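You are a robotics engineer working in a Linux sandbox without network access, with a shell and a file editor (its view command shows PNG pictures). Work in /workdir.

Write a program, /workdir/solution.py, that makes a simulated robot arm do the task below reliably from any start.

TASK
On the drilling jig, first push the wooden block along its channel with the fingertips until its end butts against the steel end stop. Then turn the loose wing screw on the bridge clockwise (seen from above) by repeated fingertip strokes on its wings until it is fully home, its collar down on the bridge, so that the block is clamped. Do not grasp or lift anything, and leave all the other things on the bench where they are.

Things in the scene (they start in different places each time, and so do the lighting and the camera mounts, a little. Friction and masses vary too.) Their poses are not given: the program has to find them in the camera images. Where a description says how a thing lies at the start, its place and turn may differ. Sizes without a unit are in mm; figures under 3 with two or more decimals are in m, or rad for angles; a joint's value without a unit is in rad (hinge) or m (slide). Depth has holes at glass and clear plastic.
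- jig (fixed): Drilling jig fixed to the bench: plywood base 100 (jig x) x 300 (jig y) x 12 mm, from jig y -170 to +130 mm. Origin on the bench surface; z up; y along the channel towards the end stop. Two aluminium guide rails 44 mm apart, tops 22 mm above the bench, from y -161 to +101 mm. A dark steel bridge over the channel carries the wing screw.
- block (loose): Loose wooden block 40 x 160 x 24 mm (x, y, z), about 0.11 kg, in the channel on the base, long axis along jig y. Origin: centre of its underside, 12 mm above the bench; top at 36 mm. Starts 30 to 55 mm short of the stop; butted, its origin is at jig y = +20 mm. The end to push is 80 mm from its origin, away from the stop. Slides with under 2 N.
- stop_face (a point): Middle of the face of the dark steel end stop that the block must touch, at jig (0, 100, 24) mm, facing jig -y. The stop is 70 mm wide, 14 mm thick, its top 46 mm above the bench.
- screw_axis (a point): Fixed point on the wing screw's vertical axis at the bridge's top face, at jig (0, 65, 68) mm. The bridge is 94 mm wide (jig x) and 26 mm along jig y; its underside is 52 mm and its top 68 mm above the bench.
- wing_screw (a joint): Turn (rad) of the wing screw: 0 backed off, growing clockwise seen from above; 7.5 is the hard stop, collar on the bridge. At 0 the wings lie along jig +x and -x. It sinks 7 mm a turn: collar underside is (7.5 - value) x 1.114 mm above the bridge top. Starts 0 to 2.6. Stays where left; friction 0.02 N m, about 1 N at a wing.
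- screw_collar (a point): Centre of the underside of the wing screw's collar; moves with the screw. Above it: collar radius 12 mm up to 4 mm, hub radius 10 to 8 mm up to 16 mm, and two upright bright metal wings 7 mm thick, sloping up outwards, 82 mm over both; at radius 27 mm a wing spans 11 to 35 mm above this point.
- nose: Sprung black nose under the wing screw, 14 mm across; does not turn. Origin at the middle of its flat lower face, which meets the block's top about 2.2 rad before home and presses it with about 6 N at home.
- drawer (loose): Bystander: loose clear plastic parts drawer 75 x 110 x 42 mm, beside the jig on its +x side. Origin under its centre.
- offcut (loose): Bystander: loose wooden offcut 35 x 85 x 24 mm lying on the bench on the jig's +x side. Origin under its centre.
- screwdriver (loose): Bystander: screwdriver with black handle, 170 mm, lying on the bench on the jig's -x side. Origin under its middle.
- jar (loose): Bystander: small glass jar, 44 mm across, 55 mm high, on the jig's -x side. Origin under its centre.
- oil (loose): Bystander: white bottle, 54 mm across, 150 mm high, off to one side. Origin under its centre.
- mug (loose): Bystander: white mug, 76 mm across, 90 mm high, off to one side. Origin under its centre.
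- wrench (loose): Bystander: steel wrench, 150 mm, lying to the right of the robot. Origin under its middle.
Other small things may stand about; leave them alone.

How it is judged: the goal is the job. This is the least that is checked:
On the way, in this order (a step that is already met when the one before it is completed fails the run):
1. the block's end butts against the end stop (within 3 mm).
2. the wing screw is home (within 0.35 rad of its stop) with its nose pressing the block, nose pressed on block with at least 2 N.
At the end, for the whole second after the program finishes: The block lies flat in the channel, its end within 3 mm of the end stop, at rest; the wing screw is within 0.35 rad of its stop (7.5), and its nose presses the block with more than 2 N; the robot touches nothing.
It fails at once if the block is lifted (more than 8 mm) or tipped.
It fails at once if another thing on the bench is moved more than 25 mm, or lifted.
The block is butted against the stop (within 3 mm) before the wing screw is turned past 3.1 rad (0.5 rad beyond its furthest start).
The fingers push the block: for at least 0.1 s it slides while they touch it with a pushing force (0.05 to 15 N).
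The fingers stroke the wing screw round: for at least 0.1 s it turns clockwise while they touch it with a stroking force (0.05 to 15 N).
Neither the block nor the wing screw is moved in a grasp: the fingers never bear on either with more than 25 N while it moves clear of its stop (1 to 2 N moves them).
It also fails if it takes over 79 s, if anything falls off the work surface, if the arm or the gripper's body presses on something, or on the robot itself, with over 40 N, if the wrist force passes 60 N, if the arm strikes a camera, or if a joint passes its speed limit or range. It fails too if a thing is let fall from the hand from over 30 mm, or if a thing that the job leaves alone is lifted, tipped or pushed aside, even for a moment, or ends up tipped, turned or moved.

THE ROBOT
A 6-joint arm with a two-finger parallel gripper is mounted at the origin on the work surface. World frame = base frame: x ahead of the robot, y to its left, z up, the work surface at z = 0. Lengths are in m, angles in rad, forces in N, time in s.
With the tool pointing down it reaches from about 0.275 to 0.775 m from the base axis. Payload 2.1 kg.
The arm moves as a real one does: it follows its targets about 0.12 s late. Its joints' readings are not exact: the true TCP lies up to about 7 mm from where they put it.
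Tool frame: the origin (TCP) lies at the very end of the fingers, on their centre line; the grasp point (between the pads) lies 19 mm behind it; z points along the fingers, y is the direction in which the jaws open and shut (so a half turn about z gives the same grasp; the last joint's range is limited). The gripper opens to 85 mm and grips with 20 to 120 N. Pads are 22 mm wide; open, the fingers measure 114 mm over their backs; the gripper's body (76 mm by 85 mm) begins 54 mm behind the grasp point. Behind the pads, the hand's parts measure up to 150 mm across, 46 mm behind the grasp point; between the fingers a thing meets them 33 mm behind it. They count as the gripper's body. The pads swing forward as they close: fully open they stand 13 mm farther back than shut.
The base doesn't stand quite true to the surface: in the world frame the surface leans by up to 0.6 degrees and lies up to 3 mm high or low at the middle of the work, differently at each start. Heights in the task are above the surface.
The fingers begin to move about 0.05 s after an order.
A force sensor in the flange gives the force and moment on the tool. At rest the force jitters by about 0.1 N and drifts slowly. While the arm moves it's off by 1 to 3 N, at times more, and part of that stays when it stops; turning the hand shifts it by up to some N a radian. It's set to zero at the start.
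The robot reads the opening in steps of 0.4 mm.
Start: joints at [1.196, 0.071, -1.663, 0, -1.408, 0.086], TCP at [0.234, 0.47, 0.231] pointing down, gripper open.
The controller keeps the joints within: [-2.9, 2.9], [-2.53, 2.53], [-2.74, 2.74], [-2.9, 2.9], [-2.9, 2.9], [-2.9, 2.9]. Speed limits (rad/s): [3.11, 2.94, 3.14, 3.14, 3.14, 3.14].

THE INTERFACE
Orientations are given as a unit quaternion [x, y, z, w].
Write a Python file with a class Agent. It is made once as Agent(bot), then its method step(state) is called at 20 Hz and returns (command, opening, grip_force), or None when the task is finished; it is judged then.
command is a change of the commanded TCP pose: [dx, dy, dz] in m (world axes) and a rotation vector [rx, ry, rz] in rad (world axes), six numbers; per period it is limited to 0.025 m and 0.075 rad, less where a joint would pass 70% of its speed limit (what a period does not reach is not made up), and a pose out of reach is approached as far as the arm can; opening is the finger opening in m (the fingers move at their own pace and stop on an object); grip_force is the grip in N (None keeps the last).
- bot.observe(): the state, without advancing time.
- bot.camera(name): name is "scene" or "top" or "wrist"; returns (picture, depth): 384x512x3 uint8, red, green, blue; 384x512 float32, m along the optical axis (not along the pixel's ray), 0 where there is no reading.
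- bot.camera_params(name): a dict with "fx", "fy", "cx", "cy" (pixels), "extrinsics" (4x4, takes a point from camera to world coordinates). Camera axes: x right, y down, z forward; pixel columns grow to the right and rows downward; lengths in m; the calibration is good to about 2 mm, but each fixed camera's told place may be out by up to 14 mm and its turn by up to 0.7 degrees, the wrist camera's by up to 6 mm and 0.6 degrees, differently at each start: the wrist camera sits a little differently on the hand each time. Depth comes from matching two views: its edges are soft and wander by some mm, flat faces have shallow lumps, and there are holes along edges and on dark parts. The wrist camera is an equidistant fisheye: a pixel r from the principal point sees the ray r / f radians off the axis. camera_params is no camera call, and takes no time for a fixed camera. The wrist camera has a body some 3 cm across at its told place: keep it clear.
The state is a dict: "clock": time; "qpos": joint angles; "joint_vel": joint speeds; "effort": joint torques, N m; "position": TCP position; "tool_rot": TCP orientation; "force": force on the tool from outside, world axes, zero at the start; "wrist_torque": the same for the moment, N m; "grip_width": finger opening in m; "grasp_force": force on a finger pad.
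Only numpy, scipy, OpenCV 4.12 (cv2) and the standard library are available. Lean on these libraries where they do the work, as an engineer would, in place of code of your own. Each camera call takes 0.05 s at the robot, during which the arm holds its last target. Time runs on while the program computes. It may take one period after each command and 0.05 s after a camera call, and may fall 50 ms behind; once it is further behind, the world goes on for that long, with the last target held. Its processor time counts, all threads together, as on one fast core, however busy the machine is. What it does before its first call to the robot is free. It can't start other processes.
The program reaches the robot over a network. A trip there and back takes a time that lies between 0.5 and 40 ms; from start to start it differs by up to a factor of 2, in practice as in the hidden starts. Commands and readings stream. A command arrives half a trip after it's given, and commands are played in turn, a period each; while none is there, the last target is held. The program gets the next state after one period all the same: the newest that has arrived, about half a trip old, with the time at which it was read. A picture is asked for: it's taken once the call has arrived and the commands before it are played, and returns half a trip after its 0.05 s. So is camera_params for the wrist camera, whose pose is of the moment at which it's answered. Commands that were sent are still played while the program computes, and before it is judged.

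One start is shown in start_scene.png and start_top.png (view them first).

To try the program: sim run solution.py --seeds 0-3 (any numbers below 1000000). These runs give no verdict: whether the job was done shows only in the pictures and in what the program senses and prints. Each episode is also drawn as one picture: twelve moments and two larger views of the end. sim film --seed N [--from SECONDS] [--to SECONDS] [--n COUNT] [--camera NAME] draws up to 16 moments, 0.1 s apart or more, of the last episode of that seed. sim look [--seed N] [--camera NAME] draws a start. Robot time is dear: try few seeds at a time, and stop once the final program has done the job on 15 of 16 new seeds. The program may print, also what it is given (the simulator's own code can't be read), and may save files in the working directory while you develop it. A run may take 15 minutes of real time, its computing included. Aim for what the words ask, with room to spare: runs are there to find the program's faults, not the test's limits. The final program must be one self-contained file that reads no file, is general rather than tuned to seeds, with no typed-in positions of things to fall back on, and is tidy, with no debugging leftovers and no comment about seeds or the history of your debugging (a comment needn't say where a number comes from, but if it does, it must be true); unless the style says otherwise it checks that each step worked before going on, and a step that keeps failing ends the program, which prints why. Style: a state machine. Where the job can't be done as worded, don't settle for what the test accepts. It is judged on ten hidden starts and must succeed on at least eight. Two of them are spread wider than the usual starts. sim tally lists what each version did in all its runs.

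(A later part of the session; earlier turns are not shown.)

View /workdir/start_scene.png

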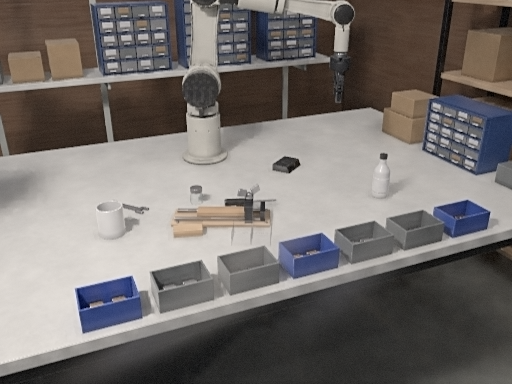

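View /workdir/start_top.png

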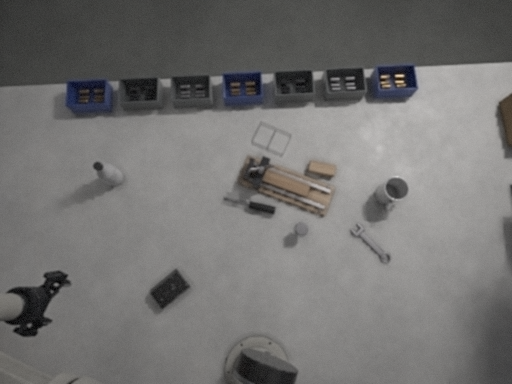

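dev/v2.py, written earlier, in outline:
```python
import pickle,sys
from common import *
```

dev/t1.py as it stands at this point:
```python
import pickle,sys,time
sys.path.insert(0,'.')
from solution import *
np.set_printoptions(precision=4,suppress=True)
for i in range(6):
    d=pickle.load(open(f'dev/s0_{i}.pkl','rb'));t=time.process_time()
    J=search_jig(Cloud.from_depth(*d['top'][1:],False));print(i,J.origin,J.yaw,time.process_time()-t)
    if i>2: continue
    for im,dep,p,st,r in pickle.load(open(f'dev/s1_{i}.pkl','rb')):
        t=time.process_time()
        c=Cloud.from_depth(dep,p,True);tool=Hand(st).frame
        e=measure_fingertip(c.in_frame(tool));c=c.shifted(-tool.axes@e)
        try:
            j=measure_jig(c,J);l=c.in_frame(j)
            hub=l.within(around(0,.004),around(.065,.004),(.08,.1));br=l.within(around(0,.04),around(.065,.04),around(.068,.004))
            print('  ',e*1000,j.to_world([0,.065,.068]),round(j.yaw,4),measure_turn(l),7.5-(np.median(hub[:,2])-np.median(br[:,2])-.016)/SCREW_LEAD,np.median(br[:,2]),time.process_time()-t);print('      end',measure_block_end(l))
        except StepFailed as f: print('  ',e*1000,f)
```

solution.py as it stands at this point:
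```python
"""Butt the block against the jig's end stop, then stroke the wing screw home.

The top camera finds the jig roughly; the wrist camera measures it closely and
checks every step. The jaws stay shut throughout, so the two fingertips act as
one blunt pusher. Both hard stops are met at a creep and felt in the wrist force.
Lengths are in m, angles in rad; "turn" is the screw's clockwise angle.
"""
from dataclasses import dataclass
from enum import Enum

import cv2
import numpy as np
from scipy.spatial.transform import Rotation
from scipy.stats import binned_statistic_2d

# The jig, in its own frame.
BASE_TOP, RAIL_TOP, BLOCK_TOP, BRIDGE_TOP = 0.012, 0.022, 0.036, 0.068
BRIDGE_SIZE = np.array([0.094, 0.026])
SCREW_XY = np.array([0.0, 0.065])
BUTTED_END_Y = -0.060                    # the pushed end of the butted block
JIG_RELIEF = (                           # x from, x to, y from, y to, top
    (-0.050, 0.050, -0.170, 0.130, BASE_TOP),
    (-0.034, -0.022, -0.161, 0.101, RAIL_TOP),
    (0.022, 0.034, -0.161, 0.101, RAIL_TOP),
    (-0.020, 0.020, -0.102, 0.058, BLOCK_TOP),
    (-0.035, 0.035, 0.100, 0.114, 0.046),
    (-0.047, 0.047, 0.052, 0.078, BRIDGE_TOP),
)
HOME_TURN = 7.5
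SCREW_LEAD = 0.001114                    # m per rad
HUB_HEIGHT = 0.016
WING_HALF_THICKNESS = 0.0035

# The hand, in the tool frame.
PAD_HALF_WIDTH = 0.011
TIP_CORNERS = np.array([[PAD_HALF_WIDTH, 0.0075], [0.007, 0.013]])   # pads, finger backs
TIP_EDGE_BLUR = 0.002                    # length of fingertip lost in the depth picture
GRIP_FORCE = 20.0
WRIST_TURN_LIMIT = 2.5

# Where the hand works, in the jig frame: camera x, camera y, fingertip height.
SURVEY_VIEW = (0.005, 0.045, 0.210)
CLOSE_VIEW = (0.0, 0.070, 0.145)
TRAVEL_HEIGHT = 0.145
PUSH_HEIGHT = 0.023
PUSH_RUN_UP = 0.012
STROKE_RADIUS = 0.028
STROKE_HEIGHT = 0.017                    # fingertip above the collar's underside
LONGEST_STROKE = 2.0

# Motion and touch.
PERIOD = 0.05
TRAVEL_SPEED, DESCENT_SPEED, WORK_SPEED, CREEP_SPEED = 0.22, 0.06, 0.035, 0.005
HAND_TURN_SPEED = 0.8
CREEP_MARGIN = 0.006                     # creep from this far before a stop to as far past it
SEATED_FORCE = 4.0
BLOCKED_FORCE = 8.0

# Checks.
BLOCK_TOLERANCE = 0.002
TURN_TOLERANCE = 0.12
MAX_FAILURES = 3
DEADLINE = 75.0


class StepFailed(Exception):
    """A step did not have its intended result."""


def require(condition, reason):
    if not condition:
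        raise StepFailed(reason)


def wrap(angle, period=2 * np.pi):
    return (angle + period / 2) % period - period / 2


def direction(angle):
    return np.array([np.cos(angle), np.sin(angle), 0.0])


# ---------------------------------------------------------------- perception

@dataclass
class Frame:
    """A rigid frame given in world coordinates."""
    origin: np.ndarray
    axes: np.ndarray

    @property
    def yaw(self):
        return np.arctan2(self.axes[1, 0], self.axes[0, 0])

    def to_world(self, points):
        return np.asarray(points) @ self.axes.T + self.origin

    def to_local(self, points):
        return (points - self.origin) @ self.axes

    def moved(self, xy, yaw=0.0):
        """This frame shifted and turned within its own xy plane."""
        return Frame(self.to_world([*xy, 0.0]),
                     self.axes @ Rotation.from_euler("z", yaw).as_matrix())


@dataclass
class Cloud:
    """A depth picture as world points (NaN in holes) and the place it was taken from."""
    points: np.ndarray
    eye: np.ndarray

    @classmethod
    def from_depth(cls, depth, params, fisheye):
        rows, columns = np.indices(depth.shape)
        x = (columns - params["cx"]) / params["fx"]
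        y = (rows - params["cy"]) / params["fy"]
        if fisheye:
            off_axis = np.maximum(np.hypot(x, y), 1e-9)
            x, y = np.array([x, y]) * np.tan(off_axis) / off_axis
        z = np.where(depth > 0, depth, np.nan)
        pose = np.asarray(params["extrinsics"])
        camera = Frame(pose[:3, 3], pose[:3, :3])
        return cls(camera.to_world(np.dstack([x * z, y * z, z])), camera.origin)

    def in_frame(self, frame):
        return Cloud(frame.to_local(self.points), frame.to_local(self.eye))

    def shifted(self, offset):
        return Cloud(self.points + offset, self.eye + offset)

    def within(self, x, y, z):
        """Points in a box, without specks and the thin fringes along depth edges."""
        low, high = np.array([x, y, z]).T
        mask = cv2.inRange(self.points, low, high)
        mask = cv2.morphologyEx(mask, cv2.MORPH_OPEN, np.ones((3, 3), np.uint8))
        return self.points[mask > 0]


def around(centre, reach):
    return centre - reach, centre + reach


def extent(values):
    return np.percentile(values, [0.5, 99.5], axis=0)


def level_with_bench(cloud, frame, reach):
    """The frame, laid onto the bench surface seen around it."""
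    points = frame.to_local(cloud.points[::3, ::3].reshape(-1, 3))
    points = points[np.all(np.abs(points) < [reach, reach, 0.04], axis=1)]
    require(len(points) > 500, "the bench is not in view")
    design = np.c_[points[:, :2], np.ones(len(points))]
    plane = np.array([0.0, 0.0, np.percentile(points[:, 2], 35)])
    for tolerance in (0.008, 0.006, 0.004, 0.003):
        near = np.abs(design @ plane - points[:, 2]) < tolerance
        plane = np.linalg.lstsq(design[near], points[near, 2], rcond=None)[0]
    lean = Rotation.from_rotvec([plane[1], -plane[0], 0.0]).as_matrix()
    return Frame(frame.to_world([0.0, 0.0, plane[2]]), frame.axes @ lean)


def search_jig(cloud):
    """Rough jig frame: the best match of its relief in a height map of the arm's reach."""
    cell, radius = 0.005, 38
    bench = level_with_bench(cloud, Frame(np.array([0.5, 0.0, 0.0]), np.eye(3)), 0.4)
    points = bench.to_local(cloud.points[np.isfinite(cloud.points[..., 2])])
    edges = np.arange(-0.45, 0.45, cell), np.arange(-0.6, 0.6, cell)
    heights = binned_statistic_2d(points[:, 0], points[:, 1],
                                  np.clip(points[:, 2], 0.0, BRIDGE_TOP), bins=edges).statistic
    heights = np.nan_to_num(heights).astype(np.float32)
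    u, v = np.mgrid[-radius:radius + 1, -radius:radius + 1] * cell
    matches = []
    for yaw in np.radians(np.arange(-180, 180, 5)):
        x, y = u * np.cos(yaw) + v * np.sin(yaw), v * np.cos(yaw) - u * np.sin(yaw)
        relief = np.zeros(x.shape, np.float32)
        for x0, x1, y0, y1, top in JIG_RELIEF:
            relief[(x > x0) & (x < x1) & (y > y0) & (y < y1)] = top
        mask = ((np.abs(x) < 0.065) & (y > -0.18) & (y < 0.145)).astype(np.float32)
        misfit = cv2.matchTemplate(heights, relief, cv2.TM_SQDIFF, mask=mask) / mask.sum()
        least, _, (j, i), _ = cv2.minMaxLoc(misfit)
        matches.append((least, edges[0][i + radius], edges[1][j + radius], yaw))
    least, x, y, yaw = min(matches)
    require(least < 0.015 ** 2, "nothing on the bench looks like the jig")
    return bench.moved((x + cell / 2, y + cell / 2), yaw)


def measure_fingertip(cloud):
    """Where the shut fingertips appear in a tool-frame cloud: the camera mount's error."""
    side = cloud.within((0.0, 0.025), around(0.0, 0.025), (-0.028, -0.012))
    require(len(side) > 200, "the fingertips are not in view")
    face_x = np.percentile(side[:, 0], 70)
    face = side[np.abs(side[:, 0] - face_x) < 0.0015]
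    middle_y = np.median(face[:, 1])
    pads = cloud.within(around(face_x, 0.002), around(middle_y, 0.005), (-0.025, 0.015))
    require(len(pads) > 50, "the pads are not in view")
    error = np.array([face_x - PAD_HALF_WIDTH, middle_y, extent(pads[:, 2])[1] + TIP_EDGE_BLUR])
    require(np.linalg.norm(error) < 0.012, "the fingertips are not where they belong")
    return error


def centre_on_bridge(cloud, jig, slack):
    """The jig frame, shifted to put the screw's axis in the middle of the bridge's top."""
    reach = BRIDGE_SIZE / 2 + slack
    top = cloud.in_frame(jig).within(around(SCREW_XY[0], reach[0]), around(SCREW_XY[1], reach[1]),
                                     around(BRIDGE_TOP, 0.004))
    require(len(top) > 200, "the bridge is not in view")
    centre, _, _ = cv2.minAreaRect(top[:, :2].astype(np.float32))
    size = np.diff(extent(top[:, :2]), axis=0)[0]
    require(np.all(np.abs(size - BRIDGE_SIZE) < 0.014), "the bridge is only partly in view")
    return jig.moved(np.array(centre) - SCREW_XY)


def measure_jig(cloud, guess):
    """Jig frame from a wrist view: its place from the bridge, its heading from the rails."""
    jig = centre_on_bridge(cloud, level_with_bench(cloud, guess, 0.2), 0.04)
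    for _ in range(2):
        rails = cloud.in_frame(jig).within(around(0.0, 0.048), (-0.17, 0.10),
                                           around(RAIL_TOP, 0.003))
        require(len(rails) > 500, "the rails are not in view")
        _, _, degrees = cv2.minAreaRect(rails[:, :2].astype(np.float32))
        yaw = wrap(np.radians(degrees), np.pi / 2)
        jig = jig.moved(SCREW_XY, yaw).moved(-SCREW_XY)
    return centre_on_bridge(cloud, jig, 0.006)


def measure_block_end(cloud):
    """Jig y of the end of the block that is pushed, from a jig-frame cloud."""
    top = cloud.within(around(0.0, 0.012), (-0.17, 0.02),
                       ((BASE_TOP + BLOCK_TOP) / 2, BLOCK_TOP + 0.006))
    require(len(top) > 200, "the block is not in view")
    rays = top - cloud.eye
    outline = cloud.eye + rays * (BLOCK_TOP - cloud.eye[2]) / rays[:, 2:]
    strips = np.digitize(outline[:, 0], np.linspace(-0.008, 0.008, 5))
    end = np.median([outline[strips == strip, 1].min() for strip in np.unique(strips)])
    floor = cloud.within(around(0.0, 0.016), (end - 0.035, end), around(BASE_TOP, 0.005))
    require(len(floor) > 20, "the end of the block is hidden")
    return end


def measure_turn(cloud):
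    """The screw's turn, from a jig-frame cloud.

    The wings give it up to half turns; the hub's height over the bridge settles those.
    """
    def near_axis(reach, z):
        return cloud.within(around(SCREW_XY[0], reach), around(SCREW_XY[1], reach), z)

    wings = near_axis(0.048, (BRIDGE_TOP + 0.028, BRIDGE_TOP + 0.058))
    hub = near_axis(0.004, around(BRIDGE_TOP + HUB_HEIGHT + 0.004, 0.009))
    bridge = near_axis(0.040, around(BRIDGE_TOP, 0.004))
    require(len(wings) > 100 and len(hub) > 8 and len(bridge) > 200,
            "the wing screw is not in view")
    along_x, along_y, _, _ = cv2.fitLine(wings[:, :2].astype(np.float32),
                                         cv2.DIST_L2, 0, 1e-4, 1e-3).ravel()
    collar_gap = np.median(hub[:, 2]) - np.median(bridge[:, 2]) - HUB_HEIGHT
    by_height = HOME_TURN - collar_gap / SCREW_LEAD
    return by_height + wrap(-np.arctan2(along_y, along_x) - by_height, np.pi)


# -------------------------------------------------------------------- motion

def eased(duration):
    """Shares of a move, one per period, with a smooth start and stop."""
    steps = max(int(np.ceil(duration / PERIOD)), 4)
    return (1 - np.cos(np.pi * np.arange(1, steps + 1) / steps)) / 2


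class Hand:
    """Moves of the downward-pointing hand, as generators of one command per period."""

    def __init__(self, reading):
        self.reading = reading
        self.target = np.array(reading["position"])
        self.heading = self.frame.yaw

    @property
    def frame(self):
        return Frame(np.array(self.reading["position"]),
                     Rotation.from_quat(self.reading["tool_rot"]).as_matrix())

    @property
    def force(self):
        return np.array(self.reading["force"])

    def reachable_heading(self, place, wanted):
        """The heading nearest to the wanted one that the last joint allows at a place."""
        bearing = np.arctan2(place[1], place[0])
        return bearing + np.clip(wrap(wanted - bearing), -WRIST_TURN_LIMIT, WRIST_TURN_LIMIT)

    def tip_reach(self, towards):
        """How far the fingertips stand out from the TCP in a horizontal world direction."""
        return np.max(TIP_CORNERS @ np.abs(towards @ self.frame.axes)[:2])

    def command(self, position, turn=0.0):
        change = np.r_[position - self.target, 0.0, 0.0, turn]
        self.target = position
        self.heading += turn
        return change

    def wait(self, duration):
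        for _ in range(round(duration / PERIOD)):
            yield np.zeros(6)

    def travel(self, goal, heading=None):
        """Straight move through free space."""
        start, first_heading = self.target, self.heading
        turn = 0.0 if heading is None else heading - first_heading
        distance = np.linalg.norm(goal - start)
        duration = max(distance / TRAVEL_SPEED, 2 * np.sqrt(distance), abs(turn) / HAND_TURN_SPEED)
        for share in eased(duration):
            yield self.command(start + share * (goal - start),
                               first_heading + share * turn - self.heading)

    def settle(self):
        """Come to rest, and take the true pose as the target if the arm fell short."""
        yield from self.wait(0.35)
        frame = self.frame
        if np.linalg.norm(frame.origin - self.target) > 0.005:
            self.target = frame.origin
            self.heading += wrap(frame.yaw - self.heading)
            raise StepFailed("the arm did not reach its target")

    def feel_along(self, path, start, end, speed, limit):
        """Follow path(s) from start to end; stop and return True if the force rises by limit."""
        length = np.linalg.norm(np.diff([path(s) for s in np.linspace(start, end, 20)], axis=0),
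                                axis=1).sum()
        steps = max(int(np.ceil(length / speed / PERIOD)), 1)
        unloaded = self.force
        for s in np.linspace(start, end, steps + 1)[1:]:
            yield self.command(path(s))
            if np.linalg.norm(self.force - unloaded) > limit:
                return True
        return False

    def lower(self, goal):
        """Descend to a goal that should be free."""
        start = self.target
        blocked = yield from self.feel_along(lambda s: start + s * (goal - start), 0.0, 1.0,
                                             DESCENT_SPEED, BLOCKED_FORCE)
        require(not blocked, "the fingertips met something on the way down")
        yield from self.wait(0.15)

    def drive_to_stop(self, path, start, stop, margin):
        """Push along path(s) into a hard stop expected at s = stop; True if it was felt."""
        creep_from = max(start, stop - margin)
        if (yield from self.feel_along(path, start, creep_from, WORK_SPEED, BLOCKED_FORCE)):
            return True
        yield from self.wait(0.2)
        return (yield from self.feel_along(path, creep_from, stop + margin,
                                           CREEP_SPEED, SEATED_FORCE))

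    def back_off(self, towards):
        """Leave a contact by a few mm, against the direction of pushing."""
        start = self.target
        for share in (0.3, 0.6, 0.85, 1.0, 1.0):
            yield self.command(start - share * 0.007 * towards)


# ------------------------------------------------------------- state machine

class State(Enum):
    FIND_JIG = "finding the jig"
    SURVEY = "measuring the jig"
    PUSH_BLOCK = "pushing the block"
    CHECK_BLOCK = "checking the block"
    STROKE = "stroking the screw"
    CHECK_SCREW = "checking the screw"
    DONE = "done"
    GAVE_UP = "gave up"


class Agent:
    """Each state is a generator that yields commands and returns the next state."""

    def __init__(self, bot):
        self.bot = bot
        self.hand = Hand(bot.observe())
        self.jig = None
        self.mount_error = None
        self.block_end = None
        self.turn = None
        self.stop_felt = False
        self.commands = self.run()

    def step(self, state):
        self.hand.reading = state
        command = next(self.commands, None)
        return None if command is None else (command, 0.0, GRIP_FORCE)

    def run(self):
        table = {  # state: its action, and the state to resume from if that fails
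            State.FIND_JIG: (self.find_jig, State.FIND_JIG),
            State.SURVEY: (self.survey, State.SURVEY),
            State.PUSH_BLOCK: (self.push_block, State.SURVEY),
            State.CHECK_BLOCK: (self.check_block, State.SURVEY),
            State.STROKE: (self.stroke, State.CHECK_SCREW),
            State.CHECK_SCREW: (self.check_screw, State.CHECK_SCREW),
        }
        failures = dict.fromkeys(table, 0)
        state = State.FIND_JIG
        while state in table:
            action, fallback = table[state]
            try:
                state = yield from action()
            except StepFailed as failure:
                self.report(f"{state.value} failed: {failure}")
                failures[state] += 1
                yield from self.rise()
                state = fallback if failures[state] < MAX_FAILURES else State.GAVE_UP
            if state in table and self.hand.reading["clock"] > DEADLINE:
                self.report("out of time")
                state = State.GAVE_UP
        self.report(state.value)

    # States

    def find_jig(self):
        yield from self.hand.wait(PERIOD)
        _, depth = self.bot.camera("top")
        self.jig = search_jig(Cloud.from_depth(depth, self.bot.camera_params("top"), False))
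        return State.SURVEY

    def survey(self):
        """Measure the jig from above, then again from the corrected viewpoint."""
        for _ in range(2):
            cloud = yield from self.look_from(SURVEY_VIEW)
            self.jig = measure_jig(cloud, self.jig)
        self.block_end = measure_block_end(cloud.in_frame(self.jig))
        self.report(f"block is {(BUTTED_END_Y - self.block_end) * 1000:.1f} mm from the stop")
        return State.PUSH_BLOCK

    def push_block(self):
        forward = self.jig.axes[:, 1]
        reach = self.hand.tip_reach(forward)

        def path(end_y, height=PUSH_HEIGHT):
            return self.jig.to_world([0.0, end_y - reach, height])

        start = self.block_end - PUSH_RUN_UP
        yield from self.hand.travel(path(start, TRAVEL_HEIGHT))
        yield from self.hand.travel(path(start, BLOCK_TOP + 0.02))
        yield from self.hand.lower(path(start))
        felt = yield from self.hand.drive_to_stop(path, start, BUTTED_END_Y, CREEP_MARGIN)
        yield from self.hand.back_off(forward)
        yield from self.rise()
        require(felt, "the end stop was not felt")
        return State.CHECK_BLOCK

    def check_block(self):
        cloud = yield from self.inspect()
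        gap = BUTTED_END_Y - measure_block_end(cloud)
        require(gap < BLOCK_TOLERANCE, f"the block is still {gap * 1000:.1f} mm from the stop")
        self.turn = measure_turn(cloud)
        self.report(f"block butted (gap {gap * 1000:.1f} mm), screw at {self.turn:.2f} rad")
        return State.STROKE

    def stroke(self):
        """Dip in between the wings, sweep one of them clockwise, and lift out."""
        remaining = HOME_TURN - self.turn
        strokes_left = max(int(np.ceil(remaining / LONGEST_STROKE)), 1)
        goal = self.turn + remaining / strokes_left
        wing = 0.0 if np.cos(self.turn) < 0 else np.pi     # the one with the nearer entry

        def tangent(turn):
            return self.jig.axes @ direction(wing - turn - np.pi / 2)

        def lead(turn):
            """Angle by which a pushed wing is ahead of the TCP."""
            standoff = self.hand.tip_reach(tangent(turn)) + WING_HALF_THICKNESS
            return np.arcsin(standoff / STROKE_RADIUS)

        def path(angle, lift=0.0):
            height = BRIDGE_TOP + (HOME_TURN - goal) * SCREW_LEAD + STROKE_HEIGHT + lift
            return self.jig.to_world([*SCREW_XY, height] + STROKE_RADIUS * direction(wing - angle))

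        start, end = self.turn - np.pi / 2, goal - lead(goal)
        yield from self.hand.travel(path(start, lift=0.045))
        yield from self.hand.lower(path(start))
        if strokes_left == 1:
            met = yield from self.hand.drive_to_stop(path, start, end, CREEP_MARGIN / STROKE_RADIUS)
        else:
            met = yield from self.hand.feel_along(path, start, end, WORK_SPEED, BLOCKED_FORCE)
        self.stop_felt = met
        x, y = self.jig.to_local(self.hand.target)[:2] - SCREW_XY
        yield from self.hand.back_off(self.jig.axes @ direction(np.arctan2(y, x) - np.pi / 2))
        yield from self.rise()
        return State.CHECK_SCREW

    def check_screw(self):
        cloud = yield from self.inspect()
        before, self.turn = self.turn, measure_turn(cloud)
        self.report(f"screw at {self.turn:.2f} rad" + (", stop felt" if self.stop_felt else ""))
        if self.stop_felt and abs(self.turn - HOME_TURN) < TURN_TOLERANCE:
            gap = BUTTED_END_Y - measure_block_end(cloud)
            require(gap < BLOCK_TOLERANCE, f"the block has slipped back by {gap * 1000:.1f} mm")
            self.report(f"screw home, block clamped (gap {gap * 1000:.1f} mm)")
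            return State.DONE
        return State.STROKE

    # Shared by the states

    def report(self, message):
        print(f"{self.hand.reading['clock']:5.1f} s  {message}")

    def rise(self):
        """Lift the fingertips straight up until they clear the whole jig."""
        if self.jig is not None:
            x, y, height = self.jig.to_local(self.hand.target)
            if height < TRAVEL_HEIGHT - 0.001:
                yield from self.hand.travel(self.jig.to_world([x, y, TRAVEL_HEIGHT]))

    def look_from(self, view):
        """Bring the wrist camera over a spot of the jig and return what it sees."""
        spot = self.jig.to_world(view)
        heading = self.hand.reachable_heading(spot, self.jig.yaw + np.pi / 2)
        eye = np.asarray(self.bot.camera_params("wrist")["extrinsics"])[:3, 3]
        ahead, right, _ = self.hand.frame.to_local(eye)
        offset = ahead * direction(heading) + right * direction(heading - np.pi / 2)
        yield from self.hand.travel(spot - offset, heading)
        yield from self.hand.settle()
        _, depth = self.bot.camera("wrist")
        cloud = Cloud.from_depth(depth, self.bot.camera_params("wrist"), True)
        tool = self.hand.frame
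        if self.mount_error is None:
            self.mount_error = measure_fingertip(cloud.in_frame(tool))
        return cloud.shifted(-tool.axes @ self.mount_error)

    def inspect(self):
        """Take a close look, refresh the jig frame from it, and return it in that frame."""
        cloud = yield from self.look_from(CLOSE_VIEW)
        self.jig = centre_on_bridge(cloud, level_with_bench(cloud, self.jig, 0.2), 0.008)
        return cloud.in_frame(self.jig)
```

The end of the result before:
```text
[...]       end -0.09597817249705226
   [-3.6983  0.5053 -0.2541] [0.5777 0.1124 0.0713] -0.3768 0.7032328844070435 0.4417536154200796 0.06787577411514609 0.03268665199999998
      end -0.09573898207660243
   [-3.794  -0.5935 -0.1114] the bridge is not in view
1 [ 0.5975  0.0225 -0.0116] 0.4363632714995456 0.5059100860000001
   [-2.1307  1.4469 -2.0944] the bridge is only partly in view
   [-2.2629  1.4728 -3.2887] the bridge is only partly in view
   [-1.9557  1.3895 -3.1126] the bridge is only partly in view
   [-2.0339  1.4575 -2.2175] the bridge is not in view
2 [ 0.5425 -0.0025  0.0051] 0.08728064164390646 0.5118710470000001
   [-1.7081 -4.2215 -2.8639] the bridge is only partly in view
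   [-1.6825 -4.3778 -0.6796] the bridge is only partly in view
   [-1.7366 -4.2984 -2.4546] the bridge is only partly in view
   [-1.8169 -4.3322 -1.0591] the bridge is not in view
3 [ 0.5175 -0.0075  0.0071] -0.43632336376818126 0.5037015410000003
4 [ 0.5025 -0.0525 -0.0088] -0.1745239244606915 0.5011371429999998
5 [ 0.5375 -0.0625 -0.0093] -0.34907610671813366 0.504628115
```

```bash
cd /workdir; cat > dev/t2.py <<'E'
import pickle,sys,time
sys.path.insert(0,'.');sys.path.insert(0,'dev')
from solution import *
from v2 import scat
ims=[]
for i in range(3):
    d=pickle.load(open(f'dev/s0_{i}.pkl','rb'))
    J=search_jig(Cloud.from_depth(*d['top'][1:],False))
    im,dep,p,st,r=pickle.load(open(f'dev/s1_{i}.pkl','rb'))[0]
    c=Cloud.from_depth(dep,p,True);j=level_with_bench(c,J,.2);print(j)
    Q=c.in_frame(j).within(around(0,.087),around(.065,.053),around(.068,.004))*1000
    print(np.diff(extent(Q),axis=0),np.median(Q[:,2]))
    ims.append(scat(Q[:,0],Q[:,1],Q[:,2],(-90,90),(10,120),(64,72),3))
cv2.imwrite('dev/a.png',np.hstack(ims))
E
python3 dev/t2.py
```

View /workdir/dev/a.png

```text
Frame(origin=array([0.55254105, 0.05759351, 0.00307069]), axes=array([[ 0.9061712 ,  0.42255116, -0.01744353],
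       [-0.42272978,  0.9062195 , -0.00810874],
       [ 0.01238131,  0.0147218 ,  0.99981497]]))
[[89.81853033 27.01279237  6.4494874 ]] 67.93347409582633
Frame(origin=array([0.59769688, 0.02232553, 0.00893719]), axes=array([[ 0.90632435, -0.42257808, -0.00198377],
       [ 0.42254572,  0.90629712, -0.00898038],
       [ 0.0055928 ,  0.00730091,  0.99995771]]))
[[69.91459524 73.00214315  5.67622787]] 67.87044572504512
Frame(origin=array([ 0.54251349, -0.00251224,  0.00252203]), axes=array([[ 0.99619392, -0.08715309, -0.00142042],
       [ 0.08715554,  0.99619316,  0.00176241],
       [ 0.00126142, -0.0018795 ,  0.99999744]]))
[[89.45133802 48.36375277  7.15678535]] 68.08786444822405
```

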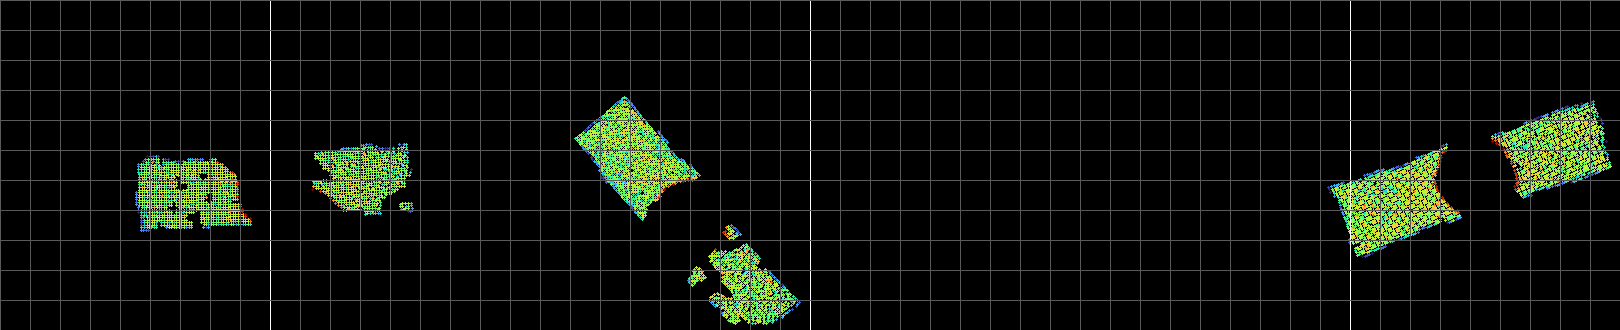

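```bash
cd /workdir; mv dev/s1_1.pkl dev/x; mv dev/s1_2.pkl dev/s1_1.pkl; mv dev/x dev/s1_2.pkl; python3 dev/t1.py
mkdir -p dev/log; cat > dev/mk.sh <<'X'
cat solution.py > dev/logged.py; cat >> dev/logged.py <<'E'

import pickle
_A=Agent
class Spy:
    def __init__(s,b): s.b=b;s.pics=[]
    def observe(s): return s.b.observe()
    def camera(s,n):
        r=s.b.camera(n);s.pics.append([n,*r,s.ag.hand.reading,s.ag.jig]);s.want=True;return r
    def camera_params(s,n):
        p=s.b.camera_params(n)
        if getattr(s,'want',0): s.pics[-1].append(p);s.want=False
        return p
class Agent(_A):
    def __init__(s,bot):
        s.spy=Spy(bot);s.spy.ag=s;s.log=[];super().__init__(s.spy)
    def step(s,st):
        r=super().step(st)
        s.log.append((st,s.hand.target.copy(),s.jig))
        if r is None:
            name='%04d'%(int(abs(s.spy.pics[0][-1]['extrinsics'][0,3])*1e6)%10000)
            print('log',name,'mount',s.mount_error*1000,'yaw',s.jig.yaw,s.jig.origin)
            f=lambda j:None if j is None else (j.origin,j.axes)
            pickle.dump(([(a,b,f(c)) for a,b,c in s.log],[p[:4]+[f(p[4]),p[5]] for p in s.spy.pics],s.mount_error),open('/workdir/dev/log/%s.pkl'%name,'wb'))
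        return r
E
X
sh dev/mk.sh; sim run dev/logged.py --seeds 0-1
```

```text
0 [0.5525 0.0575 0.0131] -0.43633102818616987 0.5229121029999999
   [-3.6066  0.3839  0.2146] [0.5781 0.1123 0.0721] -0.3738 0.7023576498031616 0.7015400659746165 0.0679935893147143 0.03848644499999998
      end -0.09644719070687241
   [-3.8072 -0.2488 -0.0992] [0.5779 0.112  0.0718] -0.3681 0.7116833925247192 0.5938740181533912 0.06797002608398708 0.0362621139999999
      end -0.09597817249705226
   [-3.6983  0.5053 -0.2541] [0.5777 0.1124 0.0713] -0.3768 0.7032328844070435 0.4417536154200796 0.06787577411514609 0.028232860999999998
      end -0.09573898207660243
   [-3.794  -0.5935 -0.1114] the bridge is not in view
1 [ 0.5975  0.0225 -0.0116] 0.4363632714995456 0.4997502629999999
   [-1.7081 -4.2215 -2.8639] [0.5811 0.0653 0.0676] 0.4053 1.4318269491195679 1.350839150449171 0.06812646280932075 0.024452548999999824
      end -0.10381281263328866
   [-1.6825 -4.3778 -0.6796] [0.5817 0.0659 0.07  ] 0.4024 1.4301079511642456 1.1371143796849035 0.06805593249342602 0.031369441999999914
      end -0.09561840465485241
   [-1.7366 -4.2984 -2.4546] [0.5815 0.0653 0.0683] 0.4043 1.4277231693267822 1.1737808706648654 0.06813054673863607 0.030936762000000062
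   [-1.7366 -4.2984 -2.4546] the end of the block is hidden
   [-1.8169 -4.3322 -1.0591] the bridge is not in view
2 [ 0.5425 -0.0025  0.0051] 0.08728064164390646 0.5021334039999998
   [-2.1307  1.4469 -2.0944] the bridge is only partly in view
   [-2.2629  1.4728 -3.2887] the bridge is only partly in view
   [-1.9557  1.3895 -3.1126] the bridge is only partly in view
   [-2.0339  1.4575 -2.2175] the bridge is not in view
3 [ 0.5175 -0.0075  0.0071] -0.43632336376818126 0.5000102919999998
4 [ 0.5025 -0.0525 -0.0088] -0.1745239244606915 0.5008208829999998
5 [ 0.5375 -0.0625 -0.0093] -0.34907610671813366 0.5039748520000003
seed 0: ran (35.48 s, 0.27 s of it while the program computed)
  peaks (forces smoothed over 0.04 s; joint_speed as a share of its limit): {'wrist_N': 8.07, 'joint_speed': 0.26}
  printed:
      4.2 s  block is 31.1 mm from the stop
     10.9 s  block butted (gap -0.6 mm), screw at 1.41 rad
     16.4 s  screw at 2.90 rad
     21.7 s  screw at 4.40 rad
     27.2 s  screw at 5.94 rad
     34.0 s  screw at 7.50 rad, stop felt
     34.0 s  screw home, block clamped (gap -0.9 mm)
     34.0 s  done
    log 1357 mount [-2.09437492  1.1746196  -3.09872104] yaw -0.429624045556974 [ 0.5135185  -0.00980846  0.00531795]
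seed 1: ran (36.13 s, 0.22 s of it while the program computed)
  peaks (forces smoothed over 0.04 s; joint_speed as a share of its limit): {'wrist_N': 6.98, 'joint_speed': 0.37}
  printed:
      4.4 s  block is 45.1 mm from the stop
     11.4 s  block butted (gap -0.6 mm), screw at 1.43 rad
     16.9 s  screw at 2.92 rad
     22.2 s  screw at 4.39 rad
     27.6 s  screw at 5.91 rad
     34.7 s  screw at 7.50 rad, stop felt
     34.7 s  screw home, block clamped (gap 0.6 mm)
     34.7 s  done
    log 0396 mount [-1.73224537 -4.04993539 -1.40525562] yaw 0.406248306596175 [0.60653894 0.00542808 0.00152854]
seed 0 drawn, picture: /workdir/pics/film_11_0.png
seed 1 drawn, picture: /workdir/pics/film_11_1.png
2 run
```

View /workdir/pics/film_11_1.png

```bash
cd /workdir; cat > dev/pl.py <<'E'
import pickle,sys,numpy as np,cv2
rows=[];pics=[]
for n in sys.argv[1:]:
    log,P,e=pickle.load(open(f'dev/log/{n}.pkl','rb'))
    img=np.full((300,2000,3),255,np.uint8);ax=log[-1][2][1];o=log[-1][2][0]
    t=np.array([l[0]['clock'] for l in log]);F=np.array([l[0]['force'] for l in log])@ax
    z=(np.array([l[0]['position'] for l in log])-o)@ax[:,2]
    for k in range(-10,11,2): cv2.line(img,(0,150-k*14),(2000,150-k*14),(200,)*3 if k else (0,0,0))
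    for k in range(40): cv2.putText(img,str(k),(k*52,295),0,.4,(0,0,0))
    for y,c in ((F[:,0],(0,0,255)),(F[:,1],(0,160,0)),(F[:,2],(255,0,0)),(z*50,(150,150,150))):
        cv2.polylines(img,[np.c_[t*52,150-y*14].astype(np.int32)],False,c)
    rows.append(img)
    pics.append(cv2.resize(np.hstack([P[i][1][...,::-1] for i in (2,3,4,-1)]),(2000,375)))
cv2.imwrite('dev/a.png',np.vstack(rows+pics))
E
python3 dev/pl.py 1357 0396
```

View /workdir/dev/a.png

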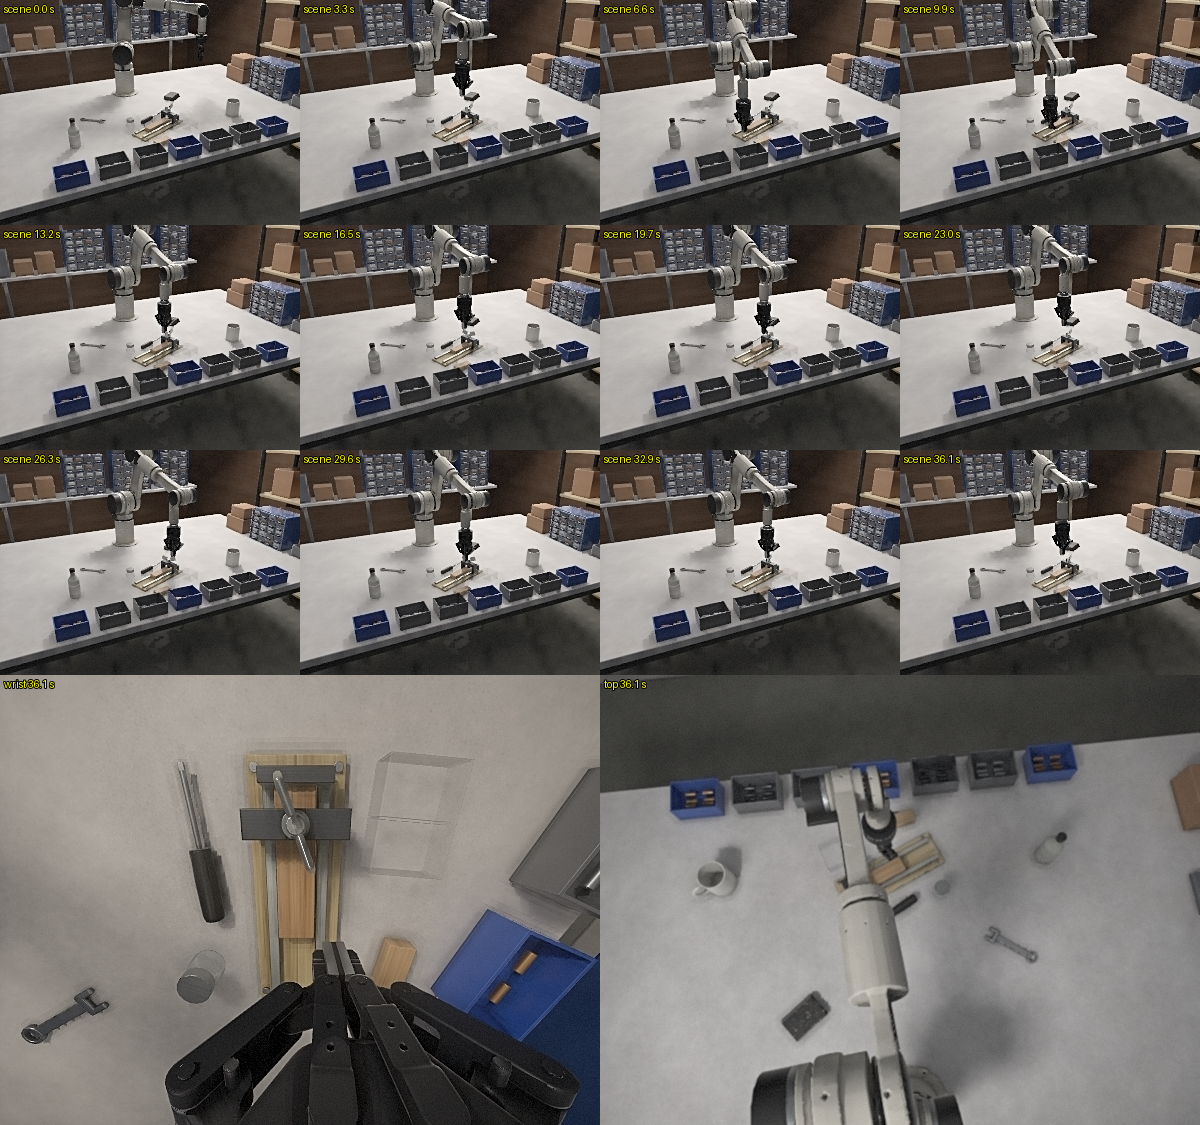

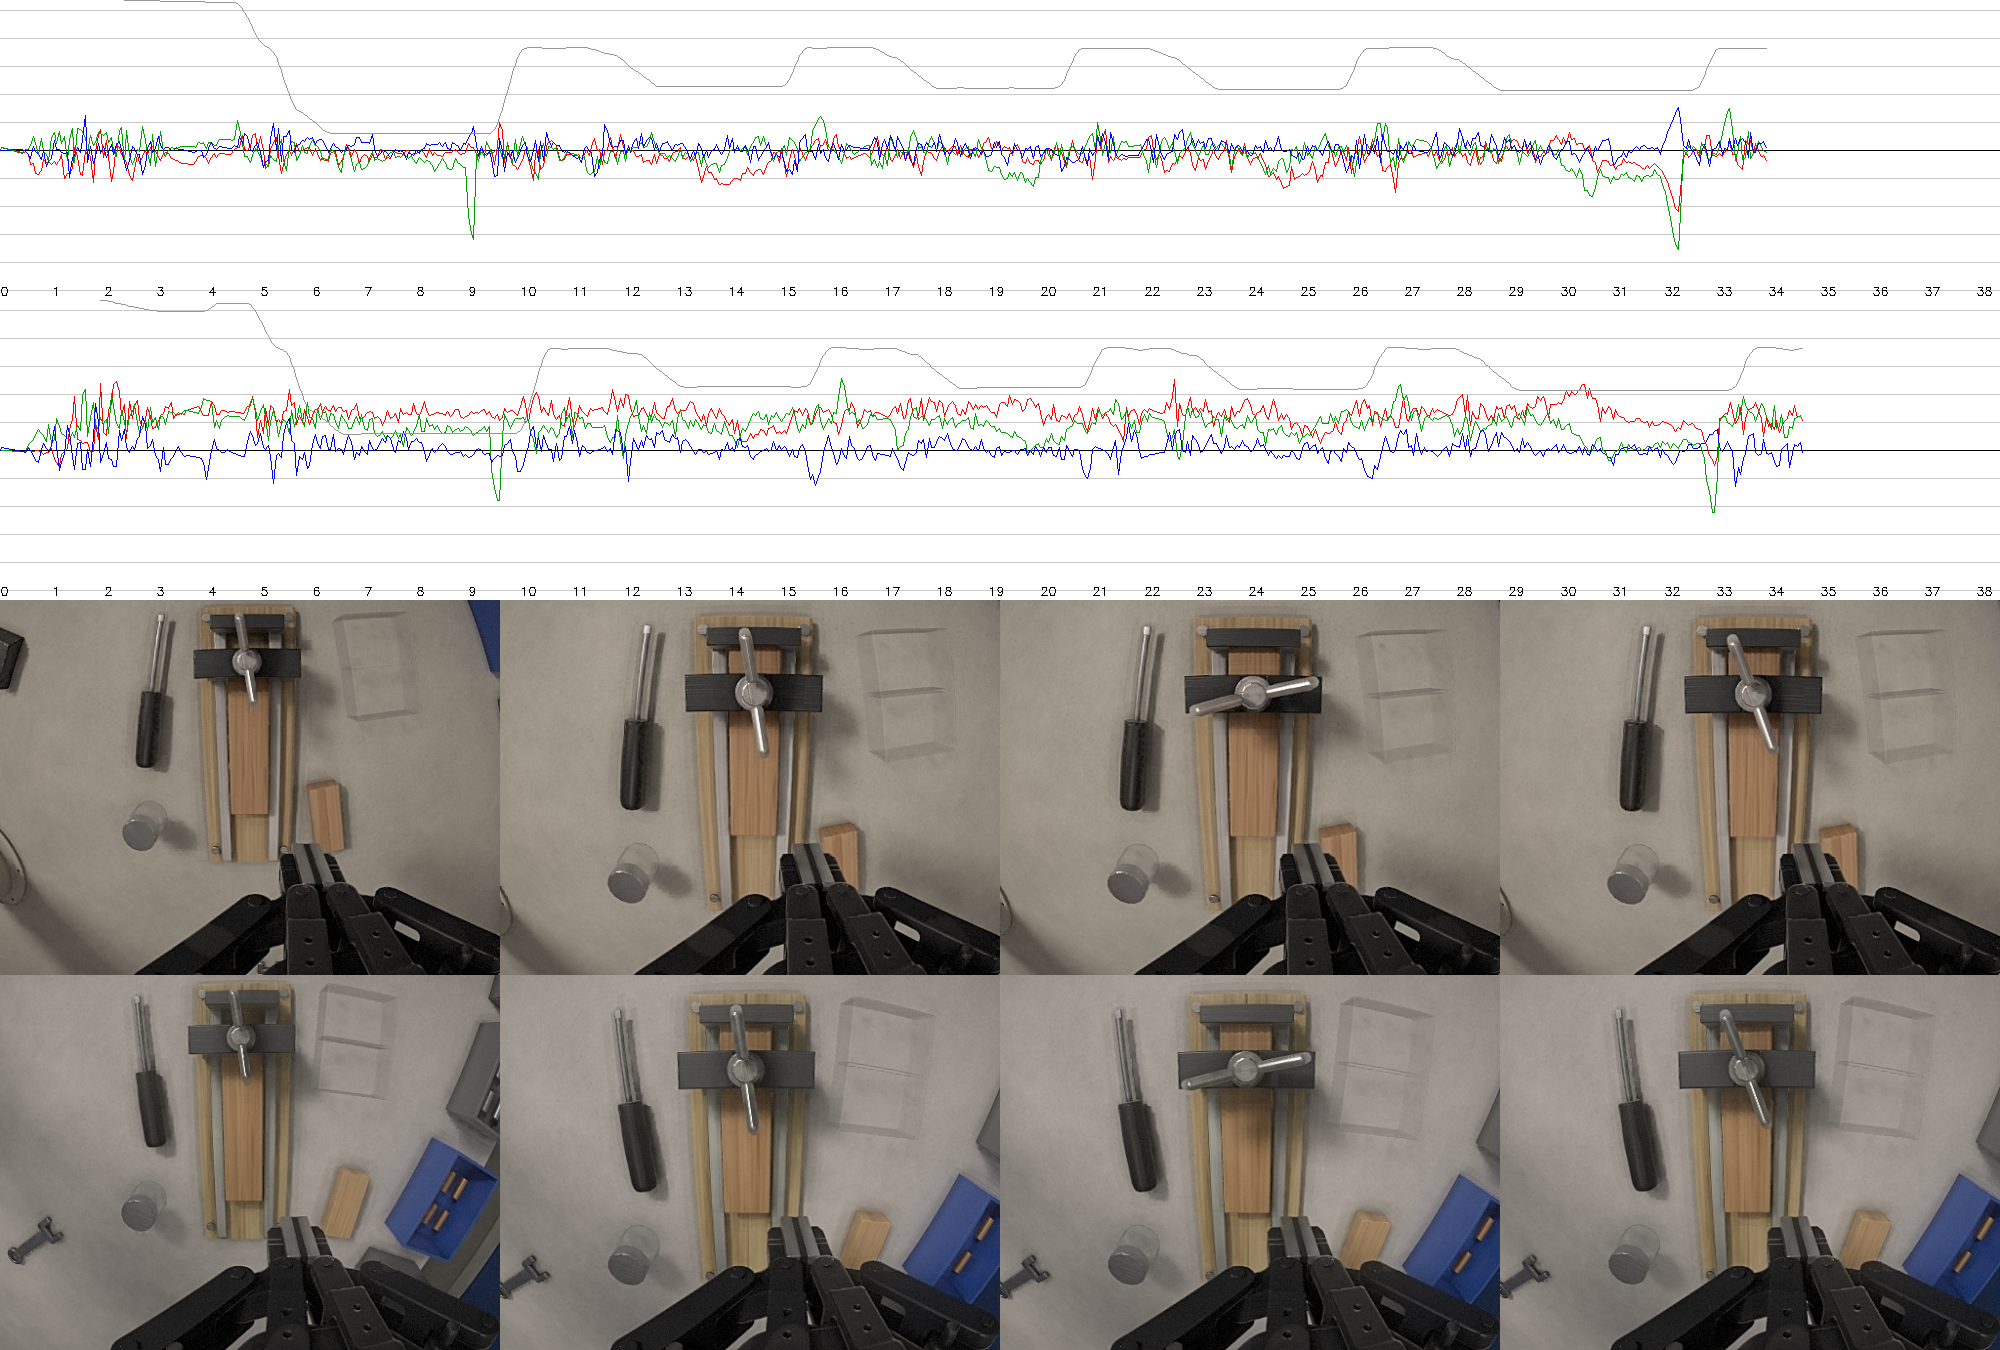

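```bash
cd /workdir; python3 - <<'E'
s=open('solution.py').read()
def rep(a,b):
    global s
    assert s.count(a)==1,a
    s=s.replace(a,b)
rep("from dataclasses","from collections import deque\nfrom dataclasses")
rep("SURVEY_VIEW = (0.005, 0.045, 0.210)","SURVEY_VIEW = (0.0, 0.055, 0.210)")
rep("DEADLINE = 75.0","DEADLINE = 68.0                          # no step is begun later than this")
rep("""    centre, _, _ = cv2.minAreaRect(top[:, :2].astype(np.float32))
    size = np.diff(extent(top[:, :2]), axis=0)[0]
    require(np.all(np.abs(size - BRIDGE_SIZE) < 0.014), "the bridge is only partly in view")
    return jig.moved(np.array(centre) - SCREW_XY)
""","""    low, high = extent(top[:, :2])
    require(np.all(np.abs(high - low - BRIDGE_SIZE) < 0.016), "the bridge is only partly in view")
    return jig.moved((low + high) / 2 - SCREW_XY)
""")
rep("around(0.0, 0.016), (end - 0.035, end)","around(0.0, 0.008), (end - 0.030, end)")
rep("""        self.reading = reading
        self.target = np.array(reading["position"])
        self.heading = self.frame.yaw
""","""        self.forces = deque(maxlen=4)
        self.sense(reading)
        self.target = self.frame.origin
        self.heading = self.frame.yaw

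    def sense(self, reading):
        self.reading = reading
        self.forces.append(np.array(reading["force"]))
""")
rep("""    @property
    def force(self):
        return np.array(self.reading["force"])

""","")
rep("unloaded = self.force","baseline = np.mean(self.forces, axis=0)")
rep("self.force - unloaded","self.forces[-1] - baseline")
rep("self.hand.reading = state","self.hand.sense(state)")
rep("""        yield from self.wait(0.2)
""","""        yield from self.wait(0.3)
""")
rep("""            return State.DONE
        return State.STROKE
""","""            return State.DONE
        require(self.turn - before > LEAST_PROGRESS, "the stroke did not move the screw on")
        return State.STROKE
""")
rep("TURN_TOLERANCE = 0.12\n","TURN_TOLERANCE = 0.10\nLEAST_PROGRESS = 0.3\n")
# a failed progress check must lead to a fresh stroke
rep("""        require(self.turn - before > LEAST_PROGRESS, "the stroke did not move the screw on")
""","""        if self.turn - before < LEAST_PROGRESS:
            raise StepFailed("the stroke did not move the screw on", resume=State.STROKE)
""")
rep('''    """A step did not have its intended result."""
''','''    """A step did not have its intended result; resume may name the state to go on from."""

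    def __init__(self, reason, resume=None):
        super().__init__(reason)
        self.resume = resume
''')
rep("""                state = fallback if failures[state] < MAX_FAILURES else State.GAVE_UP
""","""                exhausted = failures[state] >= MAX_FAILURES
                state = State.GAVE_UP if exhausted else failure.resume or fallback
""")
rep("""        remaining = HOME_TURN - self.turn
""","""        self.stop_felt = False
        remaining = HOME_TURN - self.turn
""")
open('solution.py','w').write(s)
E
sh dev/mk.sh; sim run dev/logged.py --seeds 2-7
```

```text
seed 2: ran (35.75 s, 0.29 s of it while the program computed)
  peaks (forces smoothed over 0.04 s; joint_speed as a share of its limit): {'wrist_N': 7.36, 'joint_speed': 0.24}
  printed:
      4.1 s  block is 35.8 mm from the stop
     10.9 s  block butted (gap -0.2 mm), screw at 0.72 rad
     16.4 s  screw at 2.43 rad
     21.9 s  screw at 4.14 rad
     27.4 s  screw at 5.77 rad
     34.2 s  screw at 7.49 rad, stop felt
     34.2 s  screw home, block clamped (gap 0.6 mm)
     34.2 s  done
    log 3343 mount [-3.64591442  0.64695054 -0.80095232] yaw -0.37383420534120954 [0.55494391 0.05232396 0.00199219]
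seed 3: ran (31.39 s, 0.22 s of it while the program computed)
  peaks (forces smoothed over 0.04 s; joint_speed as a share of its limit): {'wrist_N': 6.81, 'joint_speed': 0.33}
  printed:
      4.2 s  block is 44.5 mm from the stop
     11.3 s  block butted (gap -0.7 mm), screw at 1.91 rad
     16.9 s  screw at 3.68 rad
     22.7 s  screw at 5.58 rad
     29.9 s  screw at 7.50 rad, stop felt
     29.9 s  screw home, block clamped (gap -0.4 mm)
     29.9 s  done
    log 1309 mount [ 1.15549991  0.3905423  -2.24100076] yaw 0.0775141290847982 [0.55011443 0.00534934 0.00161419]
seed 4: ran (31.21 s, 0.23 s of it while the program computed)
  peaks (forces smoothed over 0.04 s; joint_speed as a share of its limit): {'wrist_N': 7.66, 'joint_speed': 0.26}
  printed:
      4.5 s  block is 44.3 mm from the stop
     11.6 s  block butted (gap 0.2 mm), screw at 2.27 rad
     17.0 s  screw at 3.95 rad
     22.7 s  screw at 5.71 rad
     29.8 s  screw at 7.50 rad, stop felt
     29.8 s  screw home, block clamped (gap -0.3 mm)
     29.8 s  done
    log 6013 mount [ 1.72450534 -0.62725955  3.39890117] yaw -0.37078932335439696 [ 0.54788896 -0.06883434  0.00485479]
seed 5: ran (36.59 s, 0.28 s of it while the program computed)
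  peaks (forces smoothed over 0.04 s; joint_speed as a share of its limit): {'wrist_N': 7.54, 'joint_speed': 0.3}
  printed:
      4.4 s  block is 44.3 mm from the stop
     11.4 s  block butted (gap 0.3 mm), screw at 0.13 rad
     17.0 s  screw at 2.01 rad
     22.6 s  screw at 3.83 rad
     28.3 s  screw at 5.68 rad
     35.1 s  screw at 7.50 rad, stop felt
     35.1 s  screw home, block clamped (gap -0.3 mm)
     35.1 s  done
    log 8830 mount [4.37209827 0.94164472 1.28473127] yaw -0.1978610180369424 [ 5.07875932e-01 -5.20354038e-02 -2.90566317e-05]
seed 6: ran (30.65 s, 0.28 s of it while the program computed)
  peaks (forces smoothed over 0.04 s; joint_speed as a share of its limit): {'wrist_N': 7.99, 'joint_speed': 0.32}
  printed:
      3.7 s  block is 38.8 mm from the stop
     10.6 s  block butted (gap -0.3 mm), screw at 1.76 rad
     16.3 s  screw at 3.57 rad
     22.1 s  screw at 5.53 rad
     29.1 s  screw at 7.50 rad, stop felt
     29.1 s  screw home, block clamped (gap -0.5 mm)
     29.1 s  done
    log 5326 mount [ 0.8299411   1.3879775  -4.72908846] yaw -0.10825799350307036 [0.44471594 0.06977151 0.00550096]
seed 7: ran (30.51 s, 0.26 s of it while the program computed)
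  peaks (forces smoothed over 0.04 s; joint_speed as a share of its limit): {'wrist_N': 7.88, 'joint_speed': 0.25}
  printed:
      3.8 s  block is 31.9 mm from the stop
     10.7 s  block butted (gap -0.7 mm), screw at 2.08 rad
     16.3 s  screw at 3.84 rad
     22.0 s  screw at 5.69 rad
     29.0 s  screw at 7.50 rad, stop felt
     29.0 s  screw home, block clamped (gap -1.0 mm)
     29.0 s  done
    log 7878 mount [ 0.92426349 -2.79993074 -3.24573914] yaw -0.23645413096335577 [0.59056377 0.13812635 0.00521664]
seed 2 drawn, picture: /workdir/pics/film_17_2.png
seed 3 drawn, picture: /workdir/pics/film_17_3.png
seed 4 drawn, picture: /workdir/pics/film_17_4.png
seed 5 drawn, picture: /workdir/pics/film_17_5.png
seed 6 drawn, picture: /workdir/pics/film_17_6.png
seed 7 drawn, picture: /workdir/pics/film_17_7.png
6 run
```

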